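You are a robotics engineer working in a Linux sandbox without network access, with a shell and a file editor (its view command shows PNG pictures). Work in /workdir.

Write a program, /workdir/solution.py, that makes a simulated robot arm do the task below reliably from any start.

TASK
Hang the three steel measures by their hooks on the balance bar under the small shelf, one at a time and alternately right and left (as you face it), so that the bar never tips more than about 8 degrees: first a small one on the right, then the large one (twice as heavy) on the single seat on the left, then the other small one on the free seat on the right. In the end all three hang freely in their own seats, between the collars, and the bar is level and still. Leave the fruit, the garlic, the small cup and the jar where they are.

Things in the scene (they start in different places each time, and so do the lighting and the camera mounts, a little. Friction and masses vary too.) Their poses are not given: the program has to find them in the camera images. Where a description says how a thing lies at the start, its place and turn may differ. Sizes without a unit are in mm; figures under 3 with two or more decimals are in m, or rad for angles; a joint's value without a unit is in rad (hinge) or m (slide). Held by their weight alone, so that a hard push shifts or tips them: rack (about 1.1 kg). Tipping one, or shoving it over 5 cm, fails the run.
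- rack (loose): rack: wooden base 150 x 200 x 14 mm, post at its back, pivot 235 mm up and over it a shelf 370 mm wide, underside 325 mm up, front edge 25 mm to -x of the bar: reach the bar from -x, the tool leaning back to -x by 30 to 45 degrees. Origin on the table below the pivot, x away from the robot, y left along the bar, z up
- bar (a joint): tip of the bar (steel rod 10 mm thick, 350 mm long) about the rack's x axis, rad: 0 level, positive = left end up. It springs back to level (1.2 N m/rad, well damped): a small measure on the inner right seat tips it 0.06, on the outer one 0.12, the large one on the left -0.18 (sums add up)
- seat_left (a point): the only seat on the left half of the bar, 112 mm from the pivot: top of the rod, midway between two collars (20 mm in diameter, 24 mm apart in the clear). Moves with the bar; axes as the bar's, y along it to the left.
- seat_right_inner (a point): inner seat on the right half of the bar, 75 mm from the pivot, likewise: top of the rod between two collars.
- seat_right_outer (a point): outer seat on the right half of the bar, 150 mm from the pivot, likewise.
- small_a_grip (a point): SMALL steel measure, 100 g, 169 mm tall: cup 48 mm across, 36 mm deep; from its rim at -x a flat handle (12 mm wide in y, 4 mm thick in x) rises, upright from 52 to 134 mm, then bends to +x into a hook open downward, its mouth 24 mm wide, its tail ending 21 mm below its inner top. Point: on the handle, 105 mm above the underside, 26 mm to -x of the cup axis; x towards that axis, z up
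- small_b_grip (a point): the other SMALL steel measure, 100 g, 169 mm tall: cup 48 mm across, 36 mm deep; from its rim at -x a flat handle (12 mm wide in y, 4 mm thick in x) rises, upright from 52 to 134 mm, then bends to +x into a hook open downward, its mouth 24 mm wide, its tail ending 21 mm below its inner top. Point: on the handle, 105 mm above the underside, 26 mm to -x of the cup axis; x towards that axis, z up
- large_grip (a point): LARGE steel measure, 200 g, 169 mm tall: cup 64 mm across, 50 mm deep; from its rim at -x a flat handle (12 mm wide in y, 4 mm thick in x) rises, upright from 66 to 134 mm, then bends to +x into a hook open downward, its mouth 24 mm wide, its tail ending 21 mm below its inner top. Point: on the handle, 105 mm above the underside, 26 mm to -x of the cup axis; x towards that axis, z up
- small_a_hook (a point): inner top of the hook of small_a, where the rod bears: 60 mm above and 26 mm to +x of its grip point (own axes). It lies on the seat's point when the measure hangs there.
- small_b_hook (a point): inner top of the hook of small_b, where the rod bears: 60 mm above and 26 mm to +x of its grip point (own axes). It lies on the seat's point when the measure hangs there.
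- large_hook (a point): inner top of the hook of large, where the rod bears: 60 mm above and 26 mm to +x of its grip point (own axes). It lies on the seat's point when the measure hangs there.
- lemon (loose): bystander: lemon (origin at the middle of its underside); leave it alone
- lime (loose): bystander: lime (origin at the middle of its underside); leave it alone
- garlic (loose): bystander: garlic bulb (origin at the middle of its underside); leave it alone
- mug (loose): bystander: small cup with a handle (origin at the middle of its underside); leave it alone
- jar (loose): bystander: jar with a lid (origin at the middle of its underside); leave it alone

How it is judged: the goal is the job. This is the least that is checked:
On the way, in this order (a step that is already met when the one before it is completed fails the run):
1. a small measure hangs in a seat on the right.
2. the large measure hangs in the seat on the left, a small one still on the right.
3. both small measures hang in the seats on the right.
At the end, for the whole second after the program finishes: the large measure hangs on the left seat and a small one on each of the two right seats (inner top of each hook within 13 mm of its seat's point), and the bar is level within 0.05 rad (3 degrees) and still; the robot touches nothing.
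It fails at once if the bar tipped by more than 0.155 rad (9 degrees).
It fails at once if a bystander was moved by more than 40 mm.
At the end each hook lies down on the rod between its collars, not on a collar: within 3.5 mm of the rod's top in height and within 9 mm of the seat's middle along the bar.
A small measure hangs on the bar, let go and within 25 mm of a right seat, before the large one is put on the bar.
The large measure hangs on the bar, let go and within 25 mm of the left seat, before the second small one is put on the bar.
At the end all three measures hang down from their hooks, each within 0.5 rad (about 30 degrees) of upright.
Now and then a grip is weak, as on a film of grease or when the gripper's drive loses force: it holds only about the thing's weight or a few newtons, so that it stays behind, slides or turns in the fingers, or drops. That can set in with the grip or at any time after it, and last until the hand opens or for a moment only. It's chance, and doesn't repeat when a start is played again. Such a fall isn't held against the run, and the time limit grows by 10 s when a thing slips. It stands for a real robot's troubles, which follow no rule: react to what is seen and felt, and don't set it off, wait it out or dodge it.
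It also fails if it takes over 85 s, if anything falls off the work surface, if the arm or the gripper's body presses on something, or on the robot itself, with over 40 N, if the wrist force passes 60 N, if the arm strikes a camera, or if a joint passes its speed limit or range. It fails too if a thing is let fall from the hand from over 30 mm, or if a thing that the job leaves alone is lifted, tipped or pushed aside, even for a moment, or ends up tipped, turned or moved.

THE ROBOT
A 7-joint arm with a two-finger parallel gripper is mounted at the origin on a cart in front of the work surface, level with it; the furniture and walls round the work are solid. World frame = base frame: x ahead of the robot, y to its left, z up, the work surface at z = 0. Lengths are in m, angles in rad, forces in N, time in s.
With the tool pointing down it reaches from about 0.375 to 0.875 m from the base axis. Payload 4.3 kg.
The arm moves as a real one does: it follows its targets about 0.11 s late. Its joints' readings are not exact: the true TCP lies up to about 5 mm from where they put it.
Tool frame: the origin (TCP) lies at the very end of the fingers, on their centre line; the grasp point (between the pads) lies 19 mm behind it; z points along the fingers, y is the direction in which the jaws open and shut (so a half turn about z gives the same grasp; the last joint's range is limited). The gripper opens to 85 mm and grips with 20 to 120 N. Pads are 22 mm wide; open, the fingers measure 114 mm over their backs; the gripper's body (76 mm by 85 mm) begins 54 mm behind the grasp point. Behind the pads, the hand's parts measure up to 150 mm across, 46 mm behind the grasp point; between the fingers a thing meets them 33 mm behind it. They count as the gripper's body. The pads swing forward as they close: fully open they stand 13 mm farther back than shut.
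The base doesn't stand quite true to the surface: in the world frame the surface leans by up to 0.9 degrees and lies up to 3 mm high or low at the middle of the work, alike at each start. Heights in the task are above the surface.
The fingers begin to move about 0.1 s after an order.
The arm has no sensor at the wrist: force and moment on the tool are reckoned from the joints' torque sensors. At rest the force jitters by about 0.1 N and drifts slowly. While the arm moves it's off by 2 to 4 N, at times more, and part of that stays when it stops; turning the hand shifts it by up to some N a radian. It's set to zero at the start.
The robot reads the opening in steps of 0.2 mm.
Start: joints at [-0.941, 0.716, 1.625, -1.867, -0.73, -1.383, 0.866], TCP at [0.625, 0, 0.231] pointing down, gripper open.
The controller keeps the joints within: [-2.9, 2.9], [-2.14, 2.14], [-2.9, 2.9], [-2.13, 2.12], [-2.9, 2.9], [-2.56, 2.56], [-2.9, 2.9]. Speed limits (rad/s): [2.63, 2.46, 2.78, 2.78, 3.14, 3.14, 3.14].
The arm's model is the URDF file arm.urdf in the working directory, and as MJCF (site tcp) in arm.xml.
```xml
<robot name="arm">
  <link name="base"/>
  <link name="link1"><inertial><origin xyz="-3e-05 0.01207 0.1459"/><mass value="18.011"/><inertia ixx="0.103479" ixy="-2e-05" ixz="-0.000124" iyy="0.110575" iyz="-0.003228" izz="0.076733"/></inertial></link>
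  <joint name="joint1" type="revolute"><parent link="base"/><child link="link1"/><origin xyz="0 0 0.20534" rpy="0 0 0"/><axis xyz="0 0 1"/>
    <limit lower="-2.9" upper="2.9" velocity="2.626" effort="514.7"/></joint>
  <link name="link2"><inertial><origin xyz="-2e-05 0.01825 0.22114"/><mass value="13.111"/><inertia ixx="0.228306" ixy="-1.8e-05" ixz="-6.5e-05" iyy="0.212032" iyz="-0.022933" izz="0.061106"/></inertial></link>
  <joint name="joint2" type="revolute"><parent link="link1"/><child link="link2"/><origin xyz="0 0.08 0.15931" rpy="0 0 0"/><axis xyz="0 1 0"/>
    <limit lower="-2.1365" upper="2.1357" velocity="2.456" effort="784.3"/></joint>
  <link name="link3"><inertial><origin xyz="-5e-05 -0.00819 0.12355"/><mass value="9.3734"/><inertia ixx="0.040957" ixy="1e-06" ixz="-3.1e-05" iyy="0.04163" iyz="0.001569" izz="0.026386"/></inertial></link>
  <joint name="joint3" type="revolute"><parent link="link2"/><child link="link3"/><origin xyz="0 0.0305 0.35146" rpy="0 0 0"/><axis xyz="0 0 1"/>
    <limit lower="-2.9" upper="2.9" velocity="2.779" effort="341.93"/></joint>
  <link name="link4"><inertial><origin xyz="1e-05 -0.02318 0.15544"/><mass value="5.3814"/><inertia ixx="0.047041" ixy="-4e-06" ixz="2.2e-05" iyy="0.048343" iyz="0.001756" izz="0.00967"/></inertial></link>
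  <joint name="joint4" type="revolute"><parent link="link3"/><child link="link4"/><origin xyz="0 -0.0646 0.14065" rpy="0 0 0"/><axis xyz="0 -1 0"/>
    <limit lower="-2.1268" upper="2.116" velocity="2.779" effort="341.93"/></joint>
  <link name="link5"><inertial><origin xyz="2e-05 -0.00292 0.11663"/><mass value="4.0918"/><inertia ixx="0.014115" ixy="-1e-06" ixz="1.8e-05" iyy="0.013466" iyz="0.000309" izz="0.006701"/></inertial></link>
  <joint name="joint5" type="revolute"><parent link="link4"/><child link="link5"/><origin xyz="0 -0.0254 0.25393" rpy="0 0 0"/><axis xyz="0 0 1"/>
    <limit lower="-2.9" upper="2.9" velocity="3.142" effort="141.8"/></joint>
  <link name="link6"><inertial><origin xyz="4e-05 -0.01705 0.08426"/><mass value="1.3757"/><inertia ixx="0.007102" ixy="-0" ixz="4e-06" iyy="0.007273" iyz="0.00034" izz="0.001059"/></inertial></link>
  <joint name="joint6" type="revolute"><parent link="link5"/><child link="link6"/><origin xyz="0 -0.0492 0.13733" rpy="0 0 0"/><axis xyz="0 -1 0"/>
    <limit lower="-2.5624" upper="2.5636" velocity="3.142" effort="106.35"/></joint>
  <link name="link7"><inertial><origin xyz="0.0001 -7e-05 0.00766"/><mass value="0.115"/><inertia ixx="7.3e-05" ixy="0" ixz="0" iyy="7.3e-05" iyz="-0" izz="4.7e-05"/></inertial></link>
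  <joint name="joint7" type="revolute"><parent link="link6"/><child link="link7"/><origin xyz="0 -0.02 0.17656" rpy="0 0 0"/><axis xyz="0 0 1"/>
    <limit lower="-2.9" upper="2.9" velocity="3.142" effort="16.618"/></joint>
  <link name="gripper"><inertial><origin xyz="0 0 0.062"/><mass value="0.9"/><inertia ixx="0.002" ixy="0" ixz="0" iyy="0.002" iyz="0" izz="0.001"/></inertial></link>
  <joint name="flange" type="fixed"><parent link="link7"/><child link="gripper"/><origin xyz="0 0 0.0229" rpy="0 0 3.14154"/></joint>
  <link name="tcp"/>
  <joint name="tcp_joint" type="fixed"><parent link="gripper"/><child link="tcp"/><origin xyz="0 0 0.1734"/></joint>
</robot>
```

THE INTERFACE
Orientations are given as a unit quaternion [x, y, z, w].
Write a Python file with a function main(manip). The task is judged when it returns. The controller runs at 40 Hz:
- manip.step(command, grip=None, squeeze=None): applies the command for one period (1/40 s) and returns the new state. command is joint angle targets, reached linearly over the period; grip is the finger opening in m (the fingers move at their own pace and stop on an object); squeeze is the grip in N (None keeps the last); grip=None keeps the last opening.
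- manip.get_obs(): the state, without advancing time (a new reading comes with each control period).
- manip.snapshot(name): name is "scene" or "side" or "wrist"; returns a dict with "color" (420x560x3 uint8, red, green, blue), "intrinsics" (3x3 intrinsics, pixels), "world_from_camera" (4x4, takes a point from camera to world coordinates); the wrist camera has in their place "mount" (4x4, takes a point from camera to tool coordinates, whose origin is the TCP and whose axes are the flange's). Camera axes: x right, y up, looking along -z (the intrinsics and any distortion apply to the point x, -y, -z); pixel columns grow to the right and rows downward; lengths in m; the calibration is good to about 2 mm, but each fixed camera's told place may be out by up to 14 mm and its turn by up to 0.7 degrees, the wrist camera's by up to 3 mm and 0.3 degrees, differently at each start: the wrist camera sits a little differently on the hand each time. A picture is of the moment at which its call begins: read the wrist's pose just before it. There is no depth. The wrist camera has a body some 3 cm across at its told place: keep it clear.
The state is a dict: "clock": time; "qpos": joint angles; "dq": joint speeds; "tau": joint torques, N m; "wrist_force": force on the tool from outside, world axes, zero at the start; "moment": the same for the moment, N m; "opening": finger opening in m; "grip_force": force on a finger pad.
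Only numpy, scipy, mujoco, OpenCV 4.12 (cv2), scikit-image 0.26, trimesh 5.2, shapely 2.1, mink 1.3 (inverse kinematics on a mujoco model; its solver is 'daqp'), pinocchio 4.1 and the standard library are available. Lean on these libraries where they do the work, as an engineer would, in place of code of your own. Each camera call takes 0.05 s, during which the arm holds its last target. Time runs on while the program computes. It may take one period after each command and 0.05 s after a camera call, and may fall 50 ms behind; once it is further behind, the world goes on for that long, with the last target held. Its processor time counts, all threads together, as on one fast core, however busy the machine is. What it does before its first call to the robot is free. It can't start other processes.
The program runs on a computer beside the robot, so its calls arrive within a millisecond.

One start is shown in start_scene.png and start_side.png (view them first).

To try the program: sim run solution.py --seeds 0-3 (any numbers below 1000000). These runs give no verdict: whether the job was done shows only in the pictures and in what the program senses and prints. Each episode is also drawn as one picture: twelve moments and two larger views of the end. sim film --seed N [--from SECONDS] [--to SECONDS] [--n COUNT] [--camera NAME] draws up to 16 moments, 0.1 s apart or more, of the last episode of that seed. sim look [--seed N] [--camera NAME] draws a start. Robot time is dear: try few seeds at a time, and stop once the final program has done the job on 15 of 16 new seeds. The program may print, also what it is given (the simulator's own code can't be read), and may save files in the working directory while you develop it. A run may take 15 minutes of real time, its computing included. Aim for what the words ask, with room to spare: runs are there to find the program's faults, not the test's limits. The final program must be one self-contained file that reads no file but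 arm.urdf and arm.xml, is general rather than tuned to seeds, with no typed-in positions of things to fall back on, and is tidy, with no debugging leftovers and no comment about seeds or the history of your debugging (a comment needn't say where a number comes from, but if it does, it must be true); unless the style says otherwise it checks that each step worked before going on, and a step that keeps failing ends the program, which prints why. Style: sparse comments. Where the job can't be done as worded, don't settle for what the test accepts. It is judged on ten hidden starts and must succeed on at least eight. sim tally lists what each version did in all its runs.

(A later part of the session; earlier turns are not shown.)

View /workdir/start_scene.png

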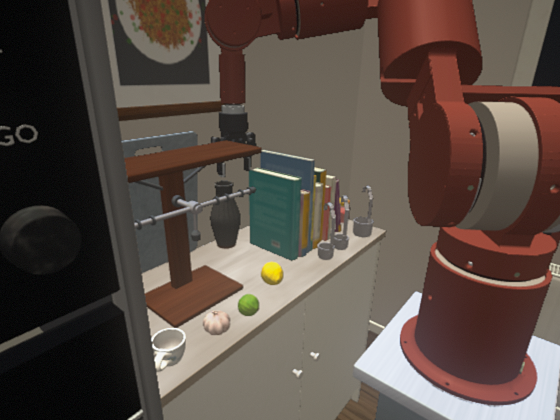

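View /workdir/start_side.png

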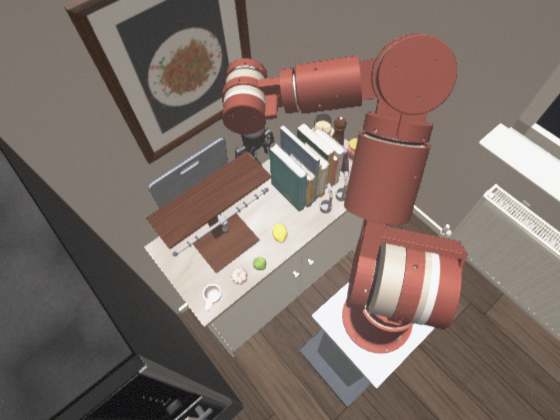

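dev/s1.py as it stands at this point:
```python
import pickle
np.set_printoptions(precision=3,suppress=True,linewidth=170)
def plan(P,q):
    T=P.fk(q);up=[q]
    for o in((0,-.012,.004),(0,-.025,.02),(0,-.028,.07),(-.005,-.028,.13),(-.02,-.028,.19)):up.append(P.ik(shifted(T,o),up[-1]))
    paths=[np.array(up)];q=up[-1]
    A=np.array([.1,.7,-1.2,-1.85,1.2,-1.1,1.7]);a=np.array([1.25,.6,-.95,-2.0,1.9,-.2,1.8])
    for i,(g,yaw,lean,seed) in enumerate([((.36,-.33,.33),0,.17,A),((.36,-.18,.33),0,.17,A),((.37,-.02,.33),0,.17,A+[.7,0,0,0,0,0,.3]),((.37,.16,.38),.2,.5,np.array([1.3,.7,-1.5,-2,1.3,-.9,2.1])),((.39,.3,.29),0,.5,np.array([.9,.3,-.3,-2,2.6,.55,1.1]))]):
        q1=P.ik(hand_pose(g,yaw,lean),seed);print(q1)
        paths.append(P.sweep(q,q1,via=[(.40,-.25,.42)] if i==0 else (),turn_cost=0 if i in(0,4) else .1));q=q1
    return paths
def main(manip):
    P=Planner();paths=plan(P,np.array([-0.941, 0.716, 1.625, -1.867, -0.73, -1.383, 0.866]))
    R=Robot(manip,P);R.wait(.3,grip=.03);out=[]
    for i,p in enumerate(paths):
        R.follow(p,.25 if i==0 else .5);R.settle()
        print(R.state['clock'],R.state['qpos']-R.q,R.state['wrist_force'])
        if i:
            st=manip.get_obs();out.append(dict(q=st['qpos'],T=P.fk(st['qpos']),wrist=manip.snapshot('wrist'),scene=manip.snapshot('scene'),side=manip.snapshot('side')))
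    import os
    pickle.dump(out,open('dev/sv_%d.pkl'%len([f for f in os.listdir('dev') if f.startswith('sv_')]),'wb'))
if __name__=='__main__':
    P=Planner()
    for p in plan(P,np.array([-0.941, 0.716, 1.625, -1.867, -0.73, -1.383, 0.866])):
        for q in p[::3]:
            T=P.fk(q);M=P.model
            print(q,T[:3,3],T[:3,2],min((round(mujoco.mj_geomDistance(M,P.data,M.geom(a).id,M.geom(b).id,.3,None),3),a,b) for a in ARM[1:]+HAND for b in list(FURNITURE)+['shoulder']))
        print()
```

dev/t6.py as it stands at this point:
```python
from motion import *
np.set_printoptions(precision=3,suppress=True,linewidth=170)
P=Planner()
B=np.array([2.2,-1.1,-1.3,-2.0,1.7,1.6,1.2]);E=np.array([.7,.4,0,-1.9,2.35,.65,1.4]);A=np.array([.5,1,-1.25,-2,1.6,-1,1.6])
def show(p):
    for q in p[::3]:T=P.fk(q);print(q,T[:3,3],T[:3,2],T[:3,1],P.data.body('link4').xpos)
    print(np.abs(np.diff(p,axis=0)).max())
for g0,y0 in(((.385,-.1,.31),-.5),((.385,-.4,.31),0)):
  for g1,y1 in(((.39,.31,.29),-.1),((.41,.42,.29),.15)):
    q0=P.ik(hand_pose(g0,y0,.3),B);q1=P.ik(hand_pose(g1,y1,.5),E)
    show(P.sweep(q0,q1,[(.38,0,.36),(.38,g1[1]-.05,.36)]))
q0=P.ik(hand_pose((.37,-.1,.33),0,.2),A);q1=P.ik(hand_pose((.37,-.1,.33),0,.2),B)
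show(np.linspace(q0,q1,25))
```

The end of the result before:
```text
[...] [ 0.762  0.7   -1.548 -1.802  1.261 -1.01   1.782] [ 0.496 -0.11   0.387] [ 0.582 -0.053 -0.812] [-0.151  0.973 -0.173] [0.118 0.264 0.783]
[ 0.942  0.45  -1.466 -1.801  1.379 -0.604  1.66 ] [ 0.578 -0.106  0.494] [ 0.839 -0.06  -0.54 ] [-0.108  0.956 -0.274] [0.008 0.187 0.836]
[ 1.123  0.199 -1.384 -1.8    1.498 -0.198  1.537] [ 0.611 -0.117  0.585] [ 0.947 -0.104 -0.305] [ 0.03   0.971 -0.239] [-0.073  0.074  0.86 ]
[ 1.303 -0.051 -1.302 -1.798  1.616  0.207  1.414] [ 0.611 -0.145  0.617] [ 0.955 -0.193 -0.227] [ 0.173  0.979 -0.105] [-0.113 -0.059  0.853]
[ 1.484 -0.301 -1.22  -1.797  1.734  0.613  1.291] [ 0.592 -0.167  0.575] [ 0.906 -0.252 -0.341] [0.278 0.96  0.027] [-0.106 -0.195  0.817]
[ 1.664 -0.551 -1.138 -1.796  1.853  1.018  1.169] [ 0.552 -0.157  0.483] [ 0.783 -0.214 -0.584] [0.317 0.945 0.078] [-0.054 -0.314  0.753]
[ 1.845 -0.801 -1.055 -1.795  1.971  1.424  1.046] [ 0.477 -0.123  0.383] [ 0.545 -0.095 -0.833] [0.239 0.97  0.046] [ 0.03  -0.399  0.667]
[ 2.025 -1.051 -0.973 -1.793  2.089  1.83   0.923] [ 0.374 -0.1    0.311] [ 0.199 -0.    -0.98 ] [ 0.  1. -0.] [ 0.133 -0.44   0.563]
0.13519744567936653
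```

```bash
cd /workdir; python - <<'E'
s=open('dev/s1.py').read()
a=s.index("    for i,(g,yaw");b=s.index("    return paths")
s=s[:a]+'''    B=np.array([2.2,-1.1,-1.3,-2.0,1.7,1.6,1.2]);E=np.array([.7,.4,0,-1.9,2.35,.65,1.4])
    for i,(g,yaw,lean,seed) in enumerate([((.36,-.33,.33),0,.17,A),((.36,-.18,.33),0,.17,A),((.37,-.02,.33),0,.17,A+[.7,0,0,0,0,0,.3]),((.37,.16,.38),.2,.5,np.array([1.3,.7,-1.5,-2,1.3,-.9,2.1])),((.38,.1,.31),0,.38,np.array([1.2,.8,-1.4,-2,1.3,-.9,2.1]))]):
        q1=P.ik(hand_pose(g,yaw,lean),seed);assert q1 is not None
        paths.append(P.sweep(q,q1,via=[(.40,-.25,.42)] if i==0 else (),turn_cost=0 if i==0 else .1));q=q1
'''+s[b:]
s=s.replace("    print(R.state['clock']","    print(R.state['clock']")
open('dev/s1.py','w').write(s)
E
cat dev/motion.py dev/s1.py > dev/run1.py; python dev/run1.py | tail -11; for s in 0 10 15 7; do sim run dev/run1.py --seeds $s; done; ls dev/*.pkl
```

```text

[ 1.559  0.934 -1.788 -1.92   1.217 -1.131  2.446] [0.379 0.162 0.363] [ 0.47   0.095 -0.878] (0.108, 'camera', 'shoulder')
[ 1.533  0.937 -1.77  -1.927  1.216 -1.127  2.45 ] [0.38  0.154 0.354] [ 0.458  0.082 -0.885] (0.106, 'camera', 'shoulder')
[ 1.506  0.94  -1.752 -1.932  1.215 -1.123  2.454] [0.381 0.146 0.346] [ 0.447  0.07  -0.892] (0.104, 'camera', 'shoulder')
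[ 1.48   0.942 -1.734 -1.938  1.214 -1.119  2.457] [0.382 0.139 0.337] [ 0.435  0.058 -0.899] (0.094, 'elbow', 'fridge')
[ 1.452  0.945 -1.715 -1.943  1.214 -1.114  2.461] [0.383 0.131 0.328] [ 0.423  0.045 -0.905] (0.083, 'elbow', 'fridge')
[ 1.424  0.949 -1.695 -1.948  1.213 -1.109  2.465] [0.384 0.123 0.319] [ 0.41   0.034 -0.911] (0.073, 'elbow', 'fridge')
[ 1.396  0.952 -1.676 -1.952  1.213 -1.104  2.468] [0.385 0.115 0.31 ] [ 0.397  0.022 -0.917] (0.062, 'elbow', 'fridge')
[ 1.367  0.956 -1.655 -1.956  1.213 -1.098  2.472] [0.386 0.108 0.301] [ 0.384  0.011 -0.923] (0.052, 'elbow', 'fridge')
[ 1.338  0.96  -1.635 -1.96   1.213 -1.092  2.476] [0.387 0.1   0.292] [ 0.371  0.    -0.929] (0.042, 'elbow', 'fridge')

seed 0: ran (10.85 s)
  peaks (forces smoothed over 0.04 s; joint_speed as a share of its limit): {'wrist_N': 2.68, 'joint_speed': 0.58}
  printed:
    1.775 [-0.002 -0.001  0.001  0.    -0.001  0.001  0.   ] [ 0.715  1.281 -1.809]
    4.575 [ 0.    -0.009  0.003  0.003 -0.001 -0.002 -0.001] [-2.088 -8.657 -1.465]
    5.8 [-0.008  0.     0.    -0.001 -0.     0.    -0.   ] [-2.401 -7.882 -1.318]
    7.05 [-0.007  0.001  0.001  0.001 -0.     0.    -0.   ] [-2.61  -7.362 -1.179]
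    8.425 [-0.005 -0.    -0.002 -0.    -0.    -0.     0.   ] [-2.414 -8.048  0.055]
    9.4 [ 0.007 -0.001 -0.006 -0.002  0.001 -0.    -0.   ] [-1.537 -8.776 -0.989]
seed 0 drawn, picture: /workdir/pics/film_2_0.png
1 run
seed 10: ran (10.82 s)
  peaks (forces smoothed over 0.04 s; joint_speed as a share of its limit): {'wrist_N': 2.68, 'joint_speed': 0.58}
  printed:
    1.775 [-0.002 -0.001  0.001  0.    -0.001  0.001  0.   ] [ 0.354 -0.264 -0.555]
    4.575 [ 0.    -0.009  0.003  0.003 -0.001 -0.002 -0.001] [ 1.399 -1.392 -0.21 ]
    5.775 [-0.008  0.     0.    -0.001 -0.     0.    -0.   ] [0.169 0.298 1.1  ]
    7.025 [-0.007  0.001  0.001  0.001 -0.     0.    -0.   ] [ 2.407  0.421 -0.345]
    8.425 [-0.005 -0.001 -0.002 -0.    -0.    -0.    -0.   ] [2.164 1.015 1.906]
    9.375 [ 0.006 -0.001 -0.006 -0.002  0.001 -0.     0.   ] [ 2.743 -1.941 -2.821]
seed 10 drawn, picture: /workdir/pics/film_3_10.png
1 run
seed 15: ran (10.8 s)
  peaks (forces smoothed over 0.04 s; joint_speed as a share of its limit): {'wrist_N': 2.68, 'joint_speed': 0.58}
  printed:
    1.8 [-0.002 -0.001  0.001  0.    -0.001  0.    -0.   ] [-0.082  0.23   1.507]
    4.6 [ 0.    -0.009  0.003  0.003 -0.001 -0.002 -0.   ] [-3.639 -2.441  0.038]
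    5.775 [-0.008  0.     0.    -0.002 -0.     0.    -0.   ] [-2.504 -0.701  1.107]
    7.0 [-0.007  0.001  0.002  0.001 -0.     0.    -0.   ] [-1.025 -1.655  2.112]
    8.375 [-0.005 -0.001 -0.002 -0.    -0.    -0.    -0.   ] [-1.96  -1.755  1.569]
    9.35 [ 0.007 -0.001 -0.006 -0.002  0.001 -0.     0.   ] [-1.59  -3.18   0.432]
seed 15 drawn, picture: /workdir/pics/film_4_15.png
1 run
seed 7: ran (10.85 s)
  peaks (forces smoothed over 0.04 s; joint_speed as a share of its limit): {'wrist_N': 2.67, 'joint_speed': 0.58}
  printed:
    1.85 [-0.002 -0.     0.001  0.    -0.001  0.     0.   ] [-0.353 -0.304 -0.673]
    4.625 [ 0.001 -0.009  0.003  0.003 -0.001 -0.002 -0.001] [-2.942 -0.053  0.091]
    5.825 [-0.008  0.     0.    -0.001 -0.     0.    -0.   ] [-2.621 -0.25   0.08 ]
    7.05 [-0.007  0.001  0.002  0.001 -0.     0.    -0.   ] [-2.931 -1.217  0.016]
    8.425 [-0.005 -0.001 -0.002 -0.    -0.    -0.    -0.   ] [-3.277 -2.236 -0.849]
    9.4 [ 0.007 -0.001 -0.006 -0.002  0.001 -0.    -0.   ] [-3.906 -2.401 -2.062]
seed 7 drawn, picture: /workdir/pics/film_5_7.png
1 run
dev/p0.pkl
dev/sv_0.pkl
dev/sv_1.pkl
dev/sv_2.pkl
dev/sv_3.pkl
```

```bash
cd /workdir; cat > dev/show.py <<'E'
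import pickle,cv2,numpy as np
rows=[]
for i in range(4):
    o=pickle.load(open(f'dev/sv_{i}.pkl','rb'));rows.append(np.hstack([o[k]['wrist']['color'][::-1,::-1,::-1] for k in(2,1,0)]))
cv2.imwrite('dev/t.png',np.vstack(rows))
rows=[]
for i in range(4):
    o=pickle.load(open(f'dev/sv_{i}.pkl','rb'));rows.append(np.hstack([o[k]['wrist']['color'][::-1,::-1,::-1] for k in(3,4)]+[o[4]['scene']['color'][...,::-1]]))
cv2.imwrite('dev/t2.png',np.vstack(rows))
E
python dev/show.py
```

View /workdir/dev/t.png

View /workdir/dev/t2.png

View /workdir/pics/film_3_10.png

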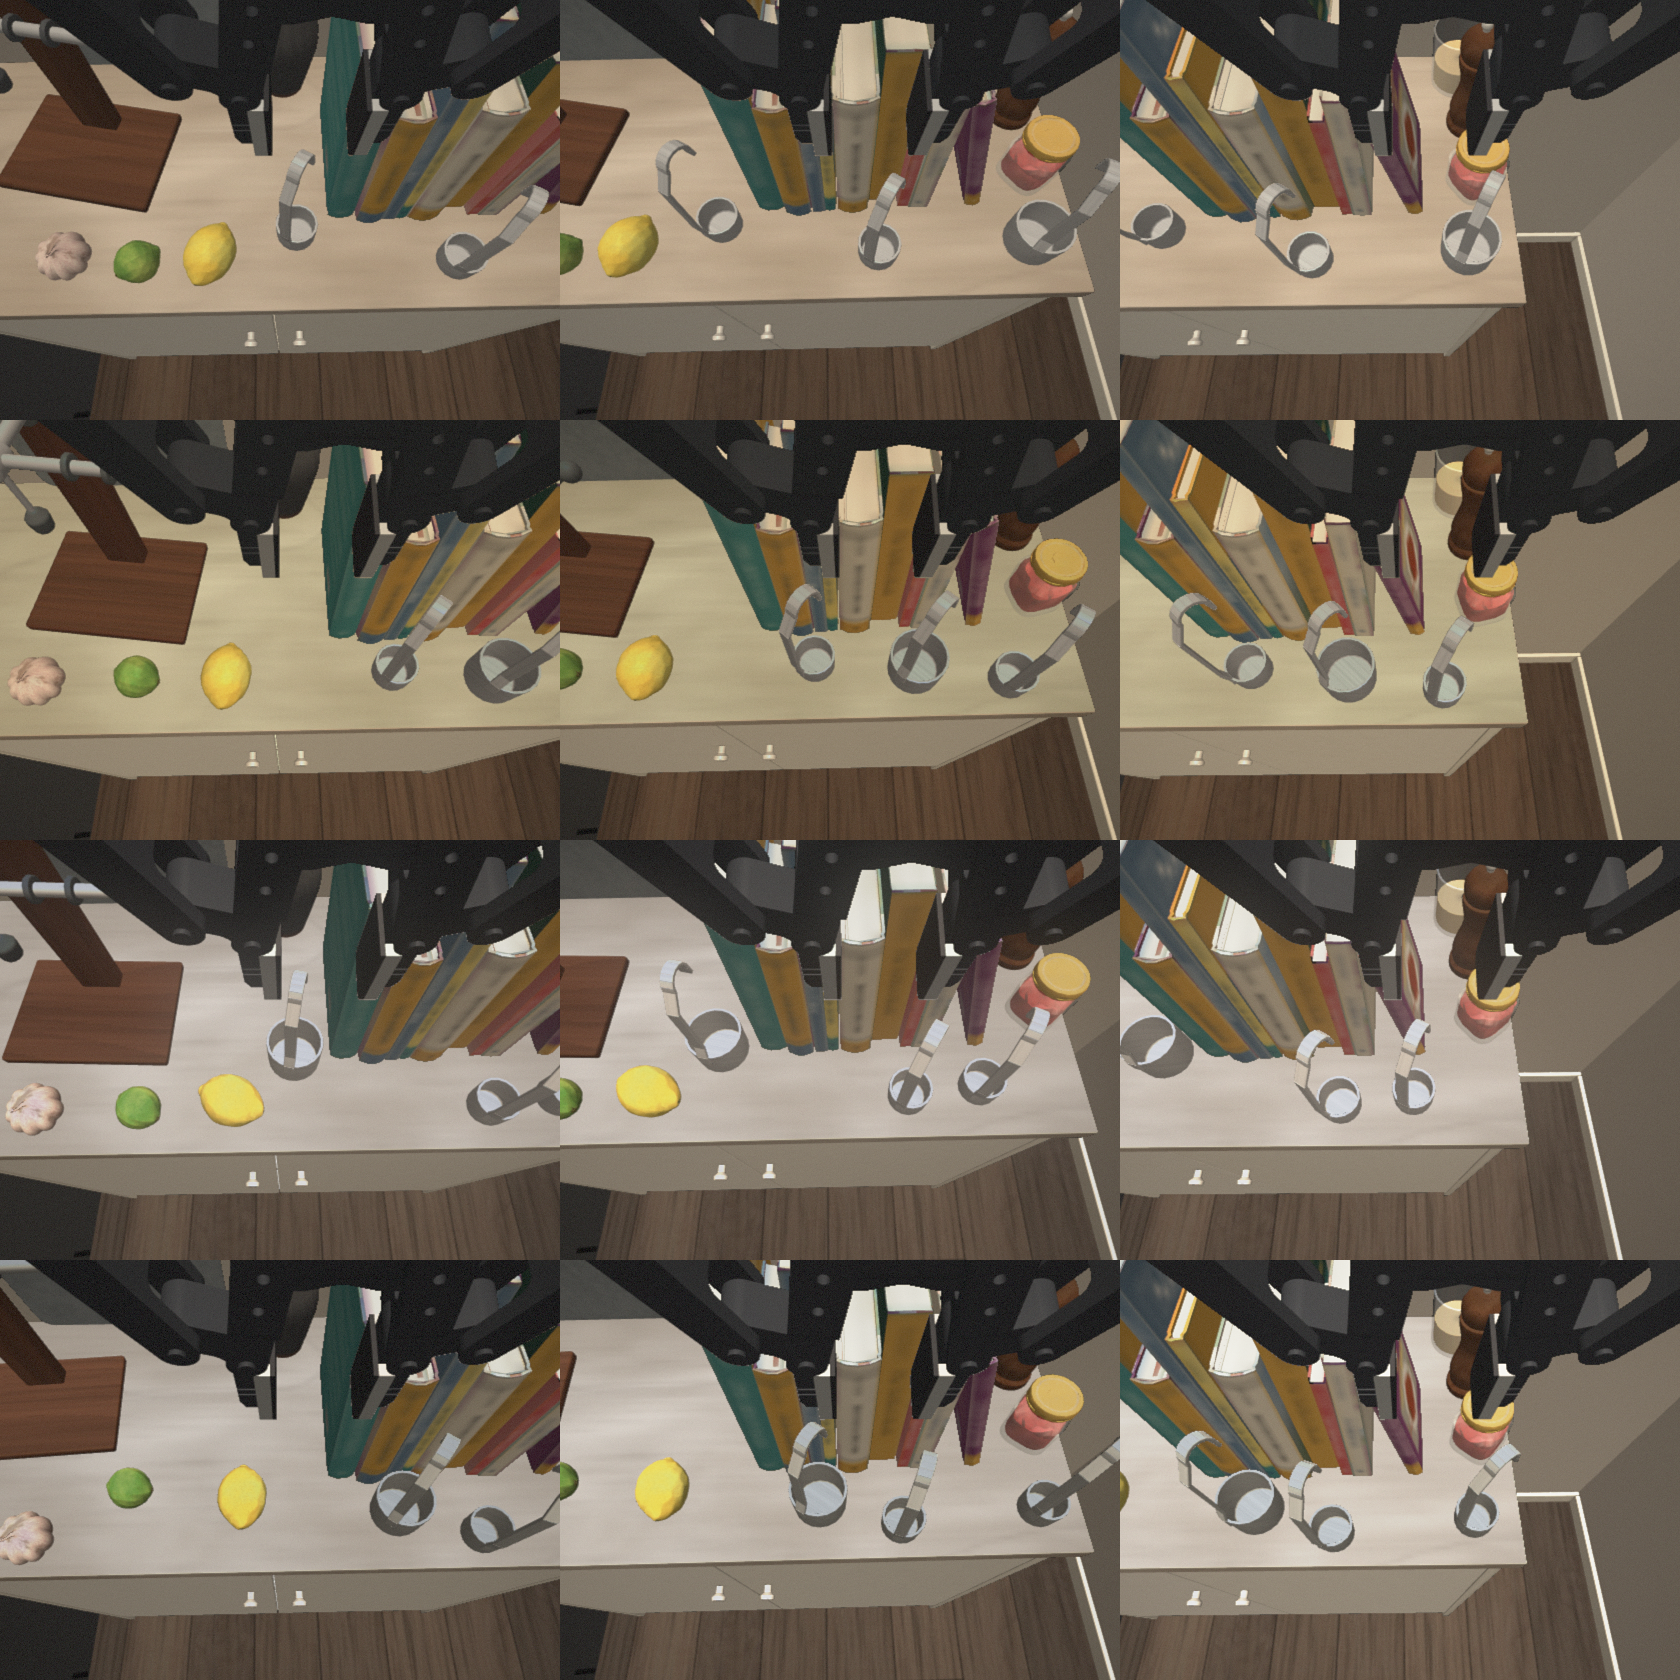

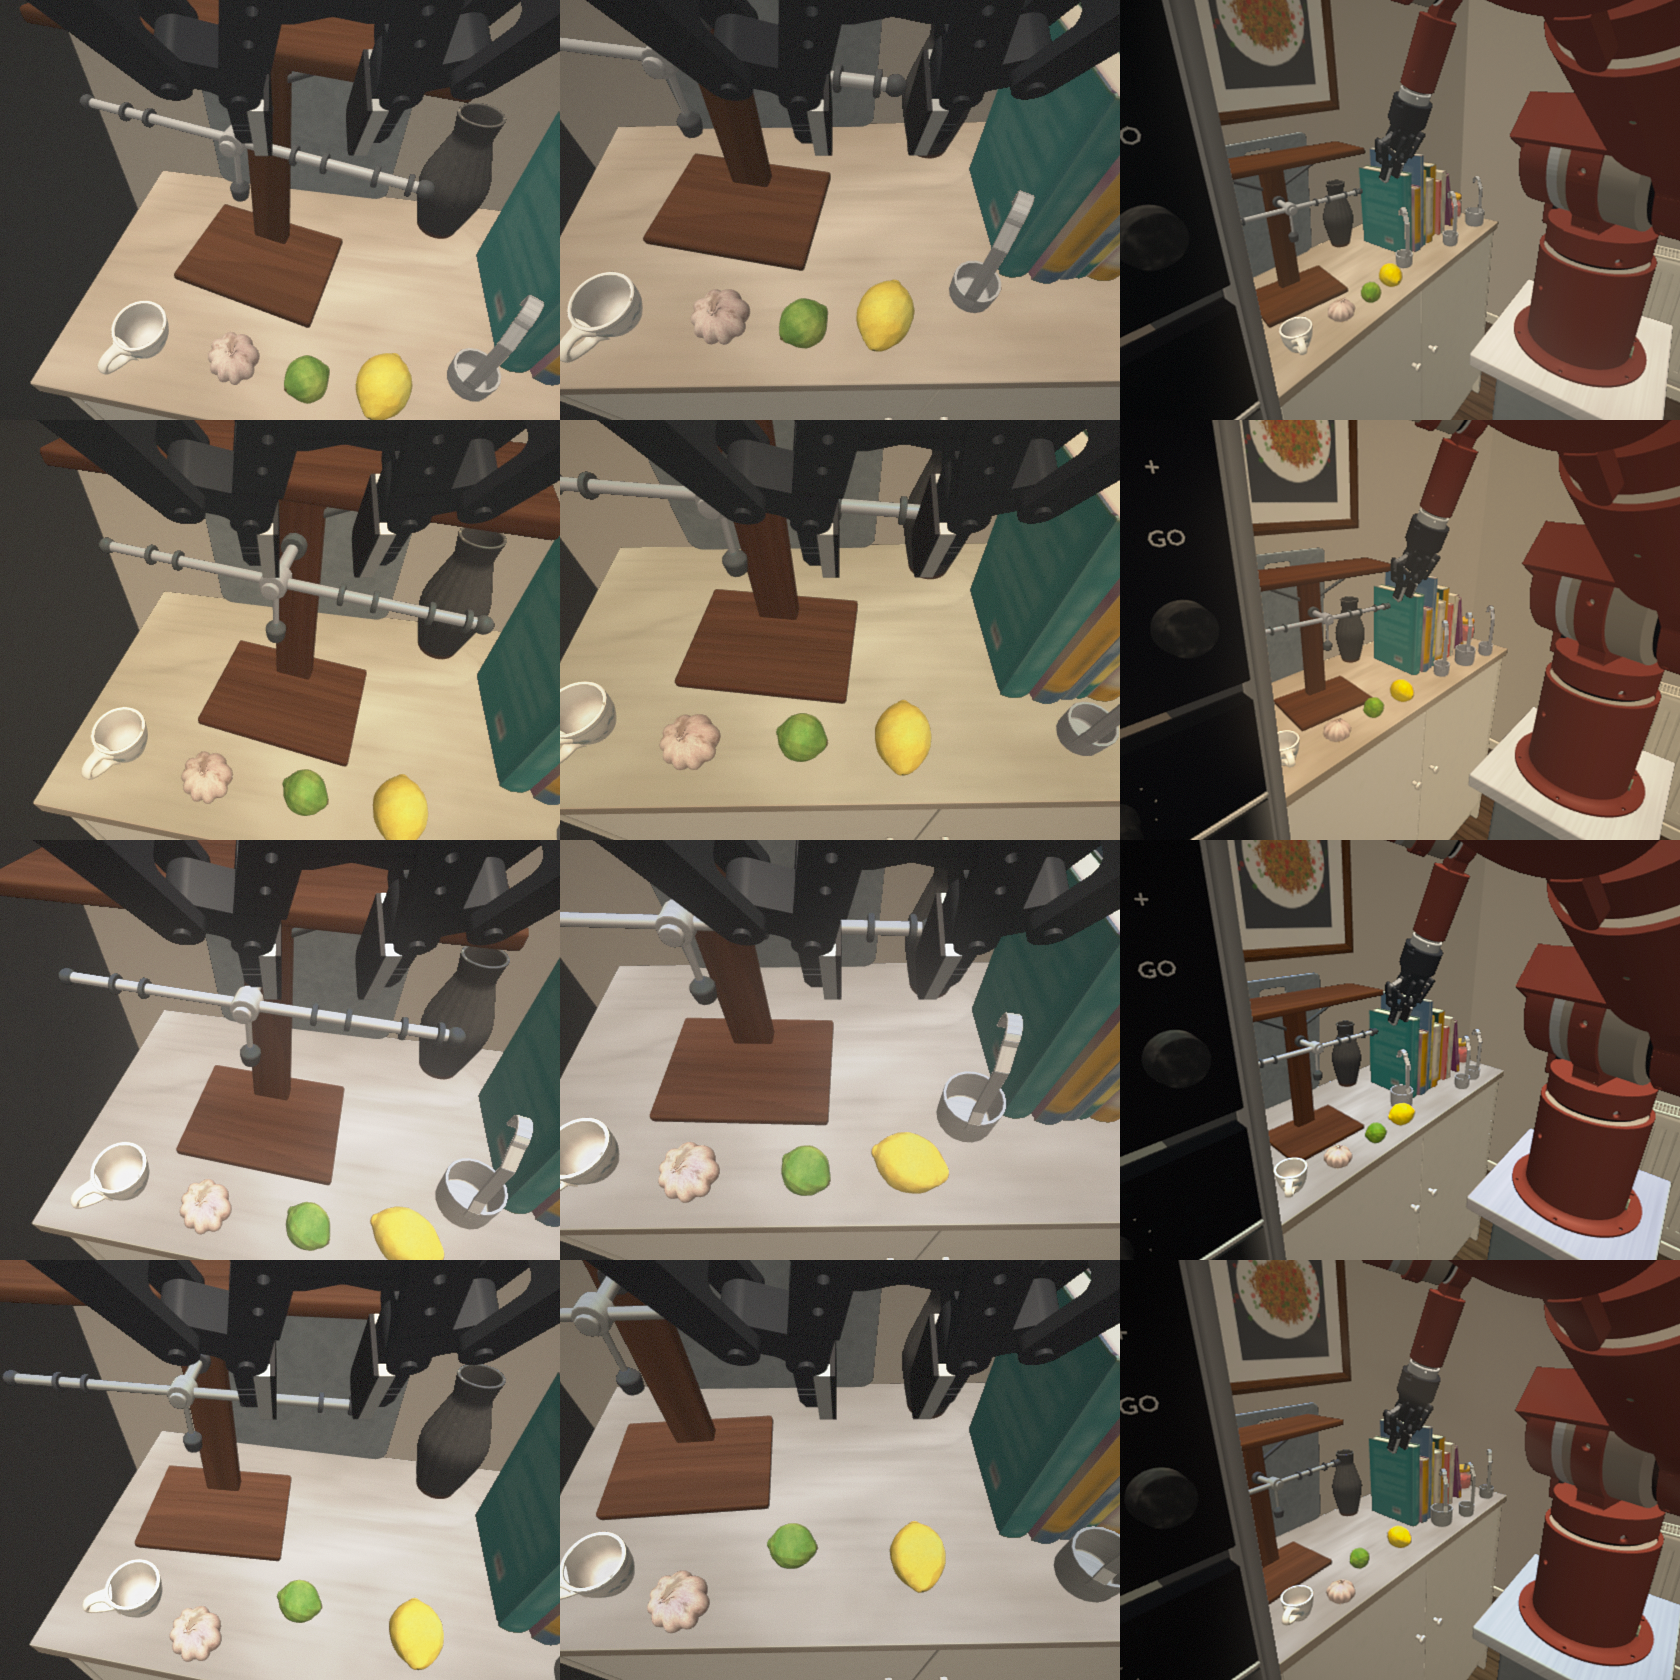

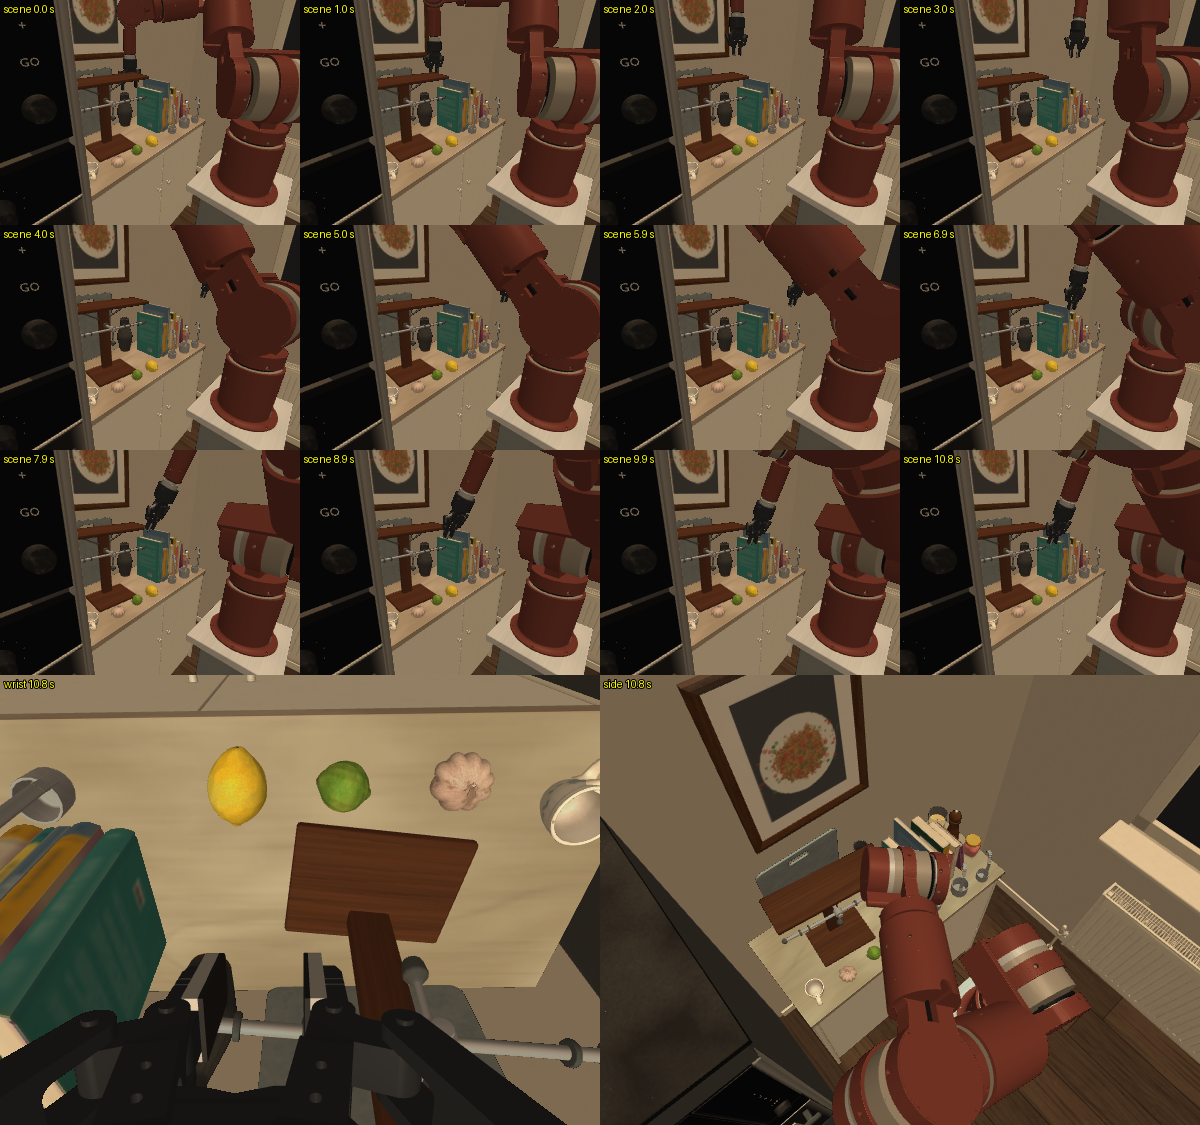

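```bash
cd /workdir; python - <<'E'
import pickle,cv2,numpy as np
L=lambda i,k:pickle.load(open(f'dev/sv_{i}.pkl','rb'))[k]['wrist']['color'][::-1,::-1,::-1]
z=lambda im,x,y,w,h,s:cv2.resize(im[y:y+h,x:x+w],None,fx=s,fy=s,interpolation=cv2.INTER_CUBIC)
a=np.hstack([z(L(1,0),30,150,140,140,4),z(L(0,1),70,120,140,140,4),z(L(2,4),360,165,140,140,4)])
b=z(L(2,3),50,110,420,130,4)
cv2.imwrite('dev/t.png',np.vstack([a,b]))
E
```

View /workdir/dev/t.png

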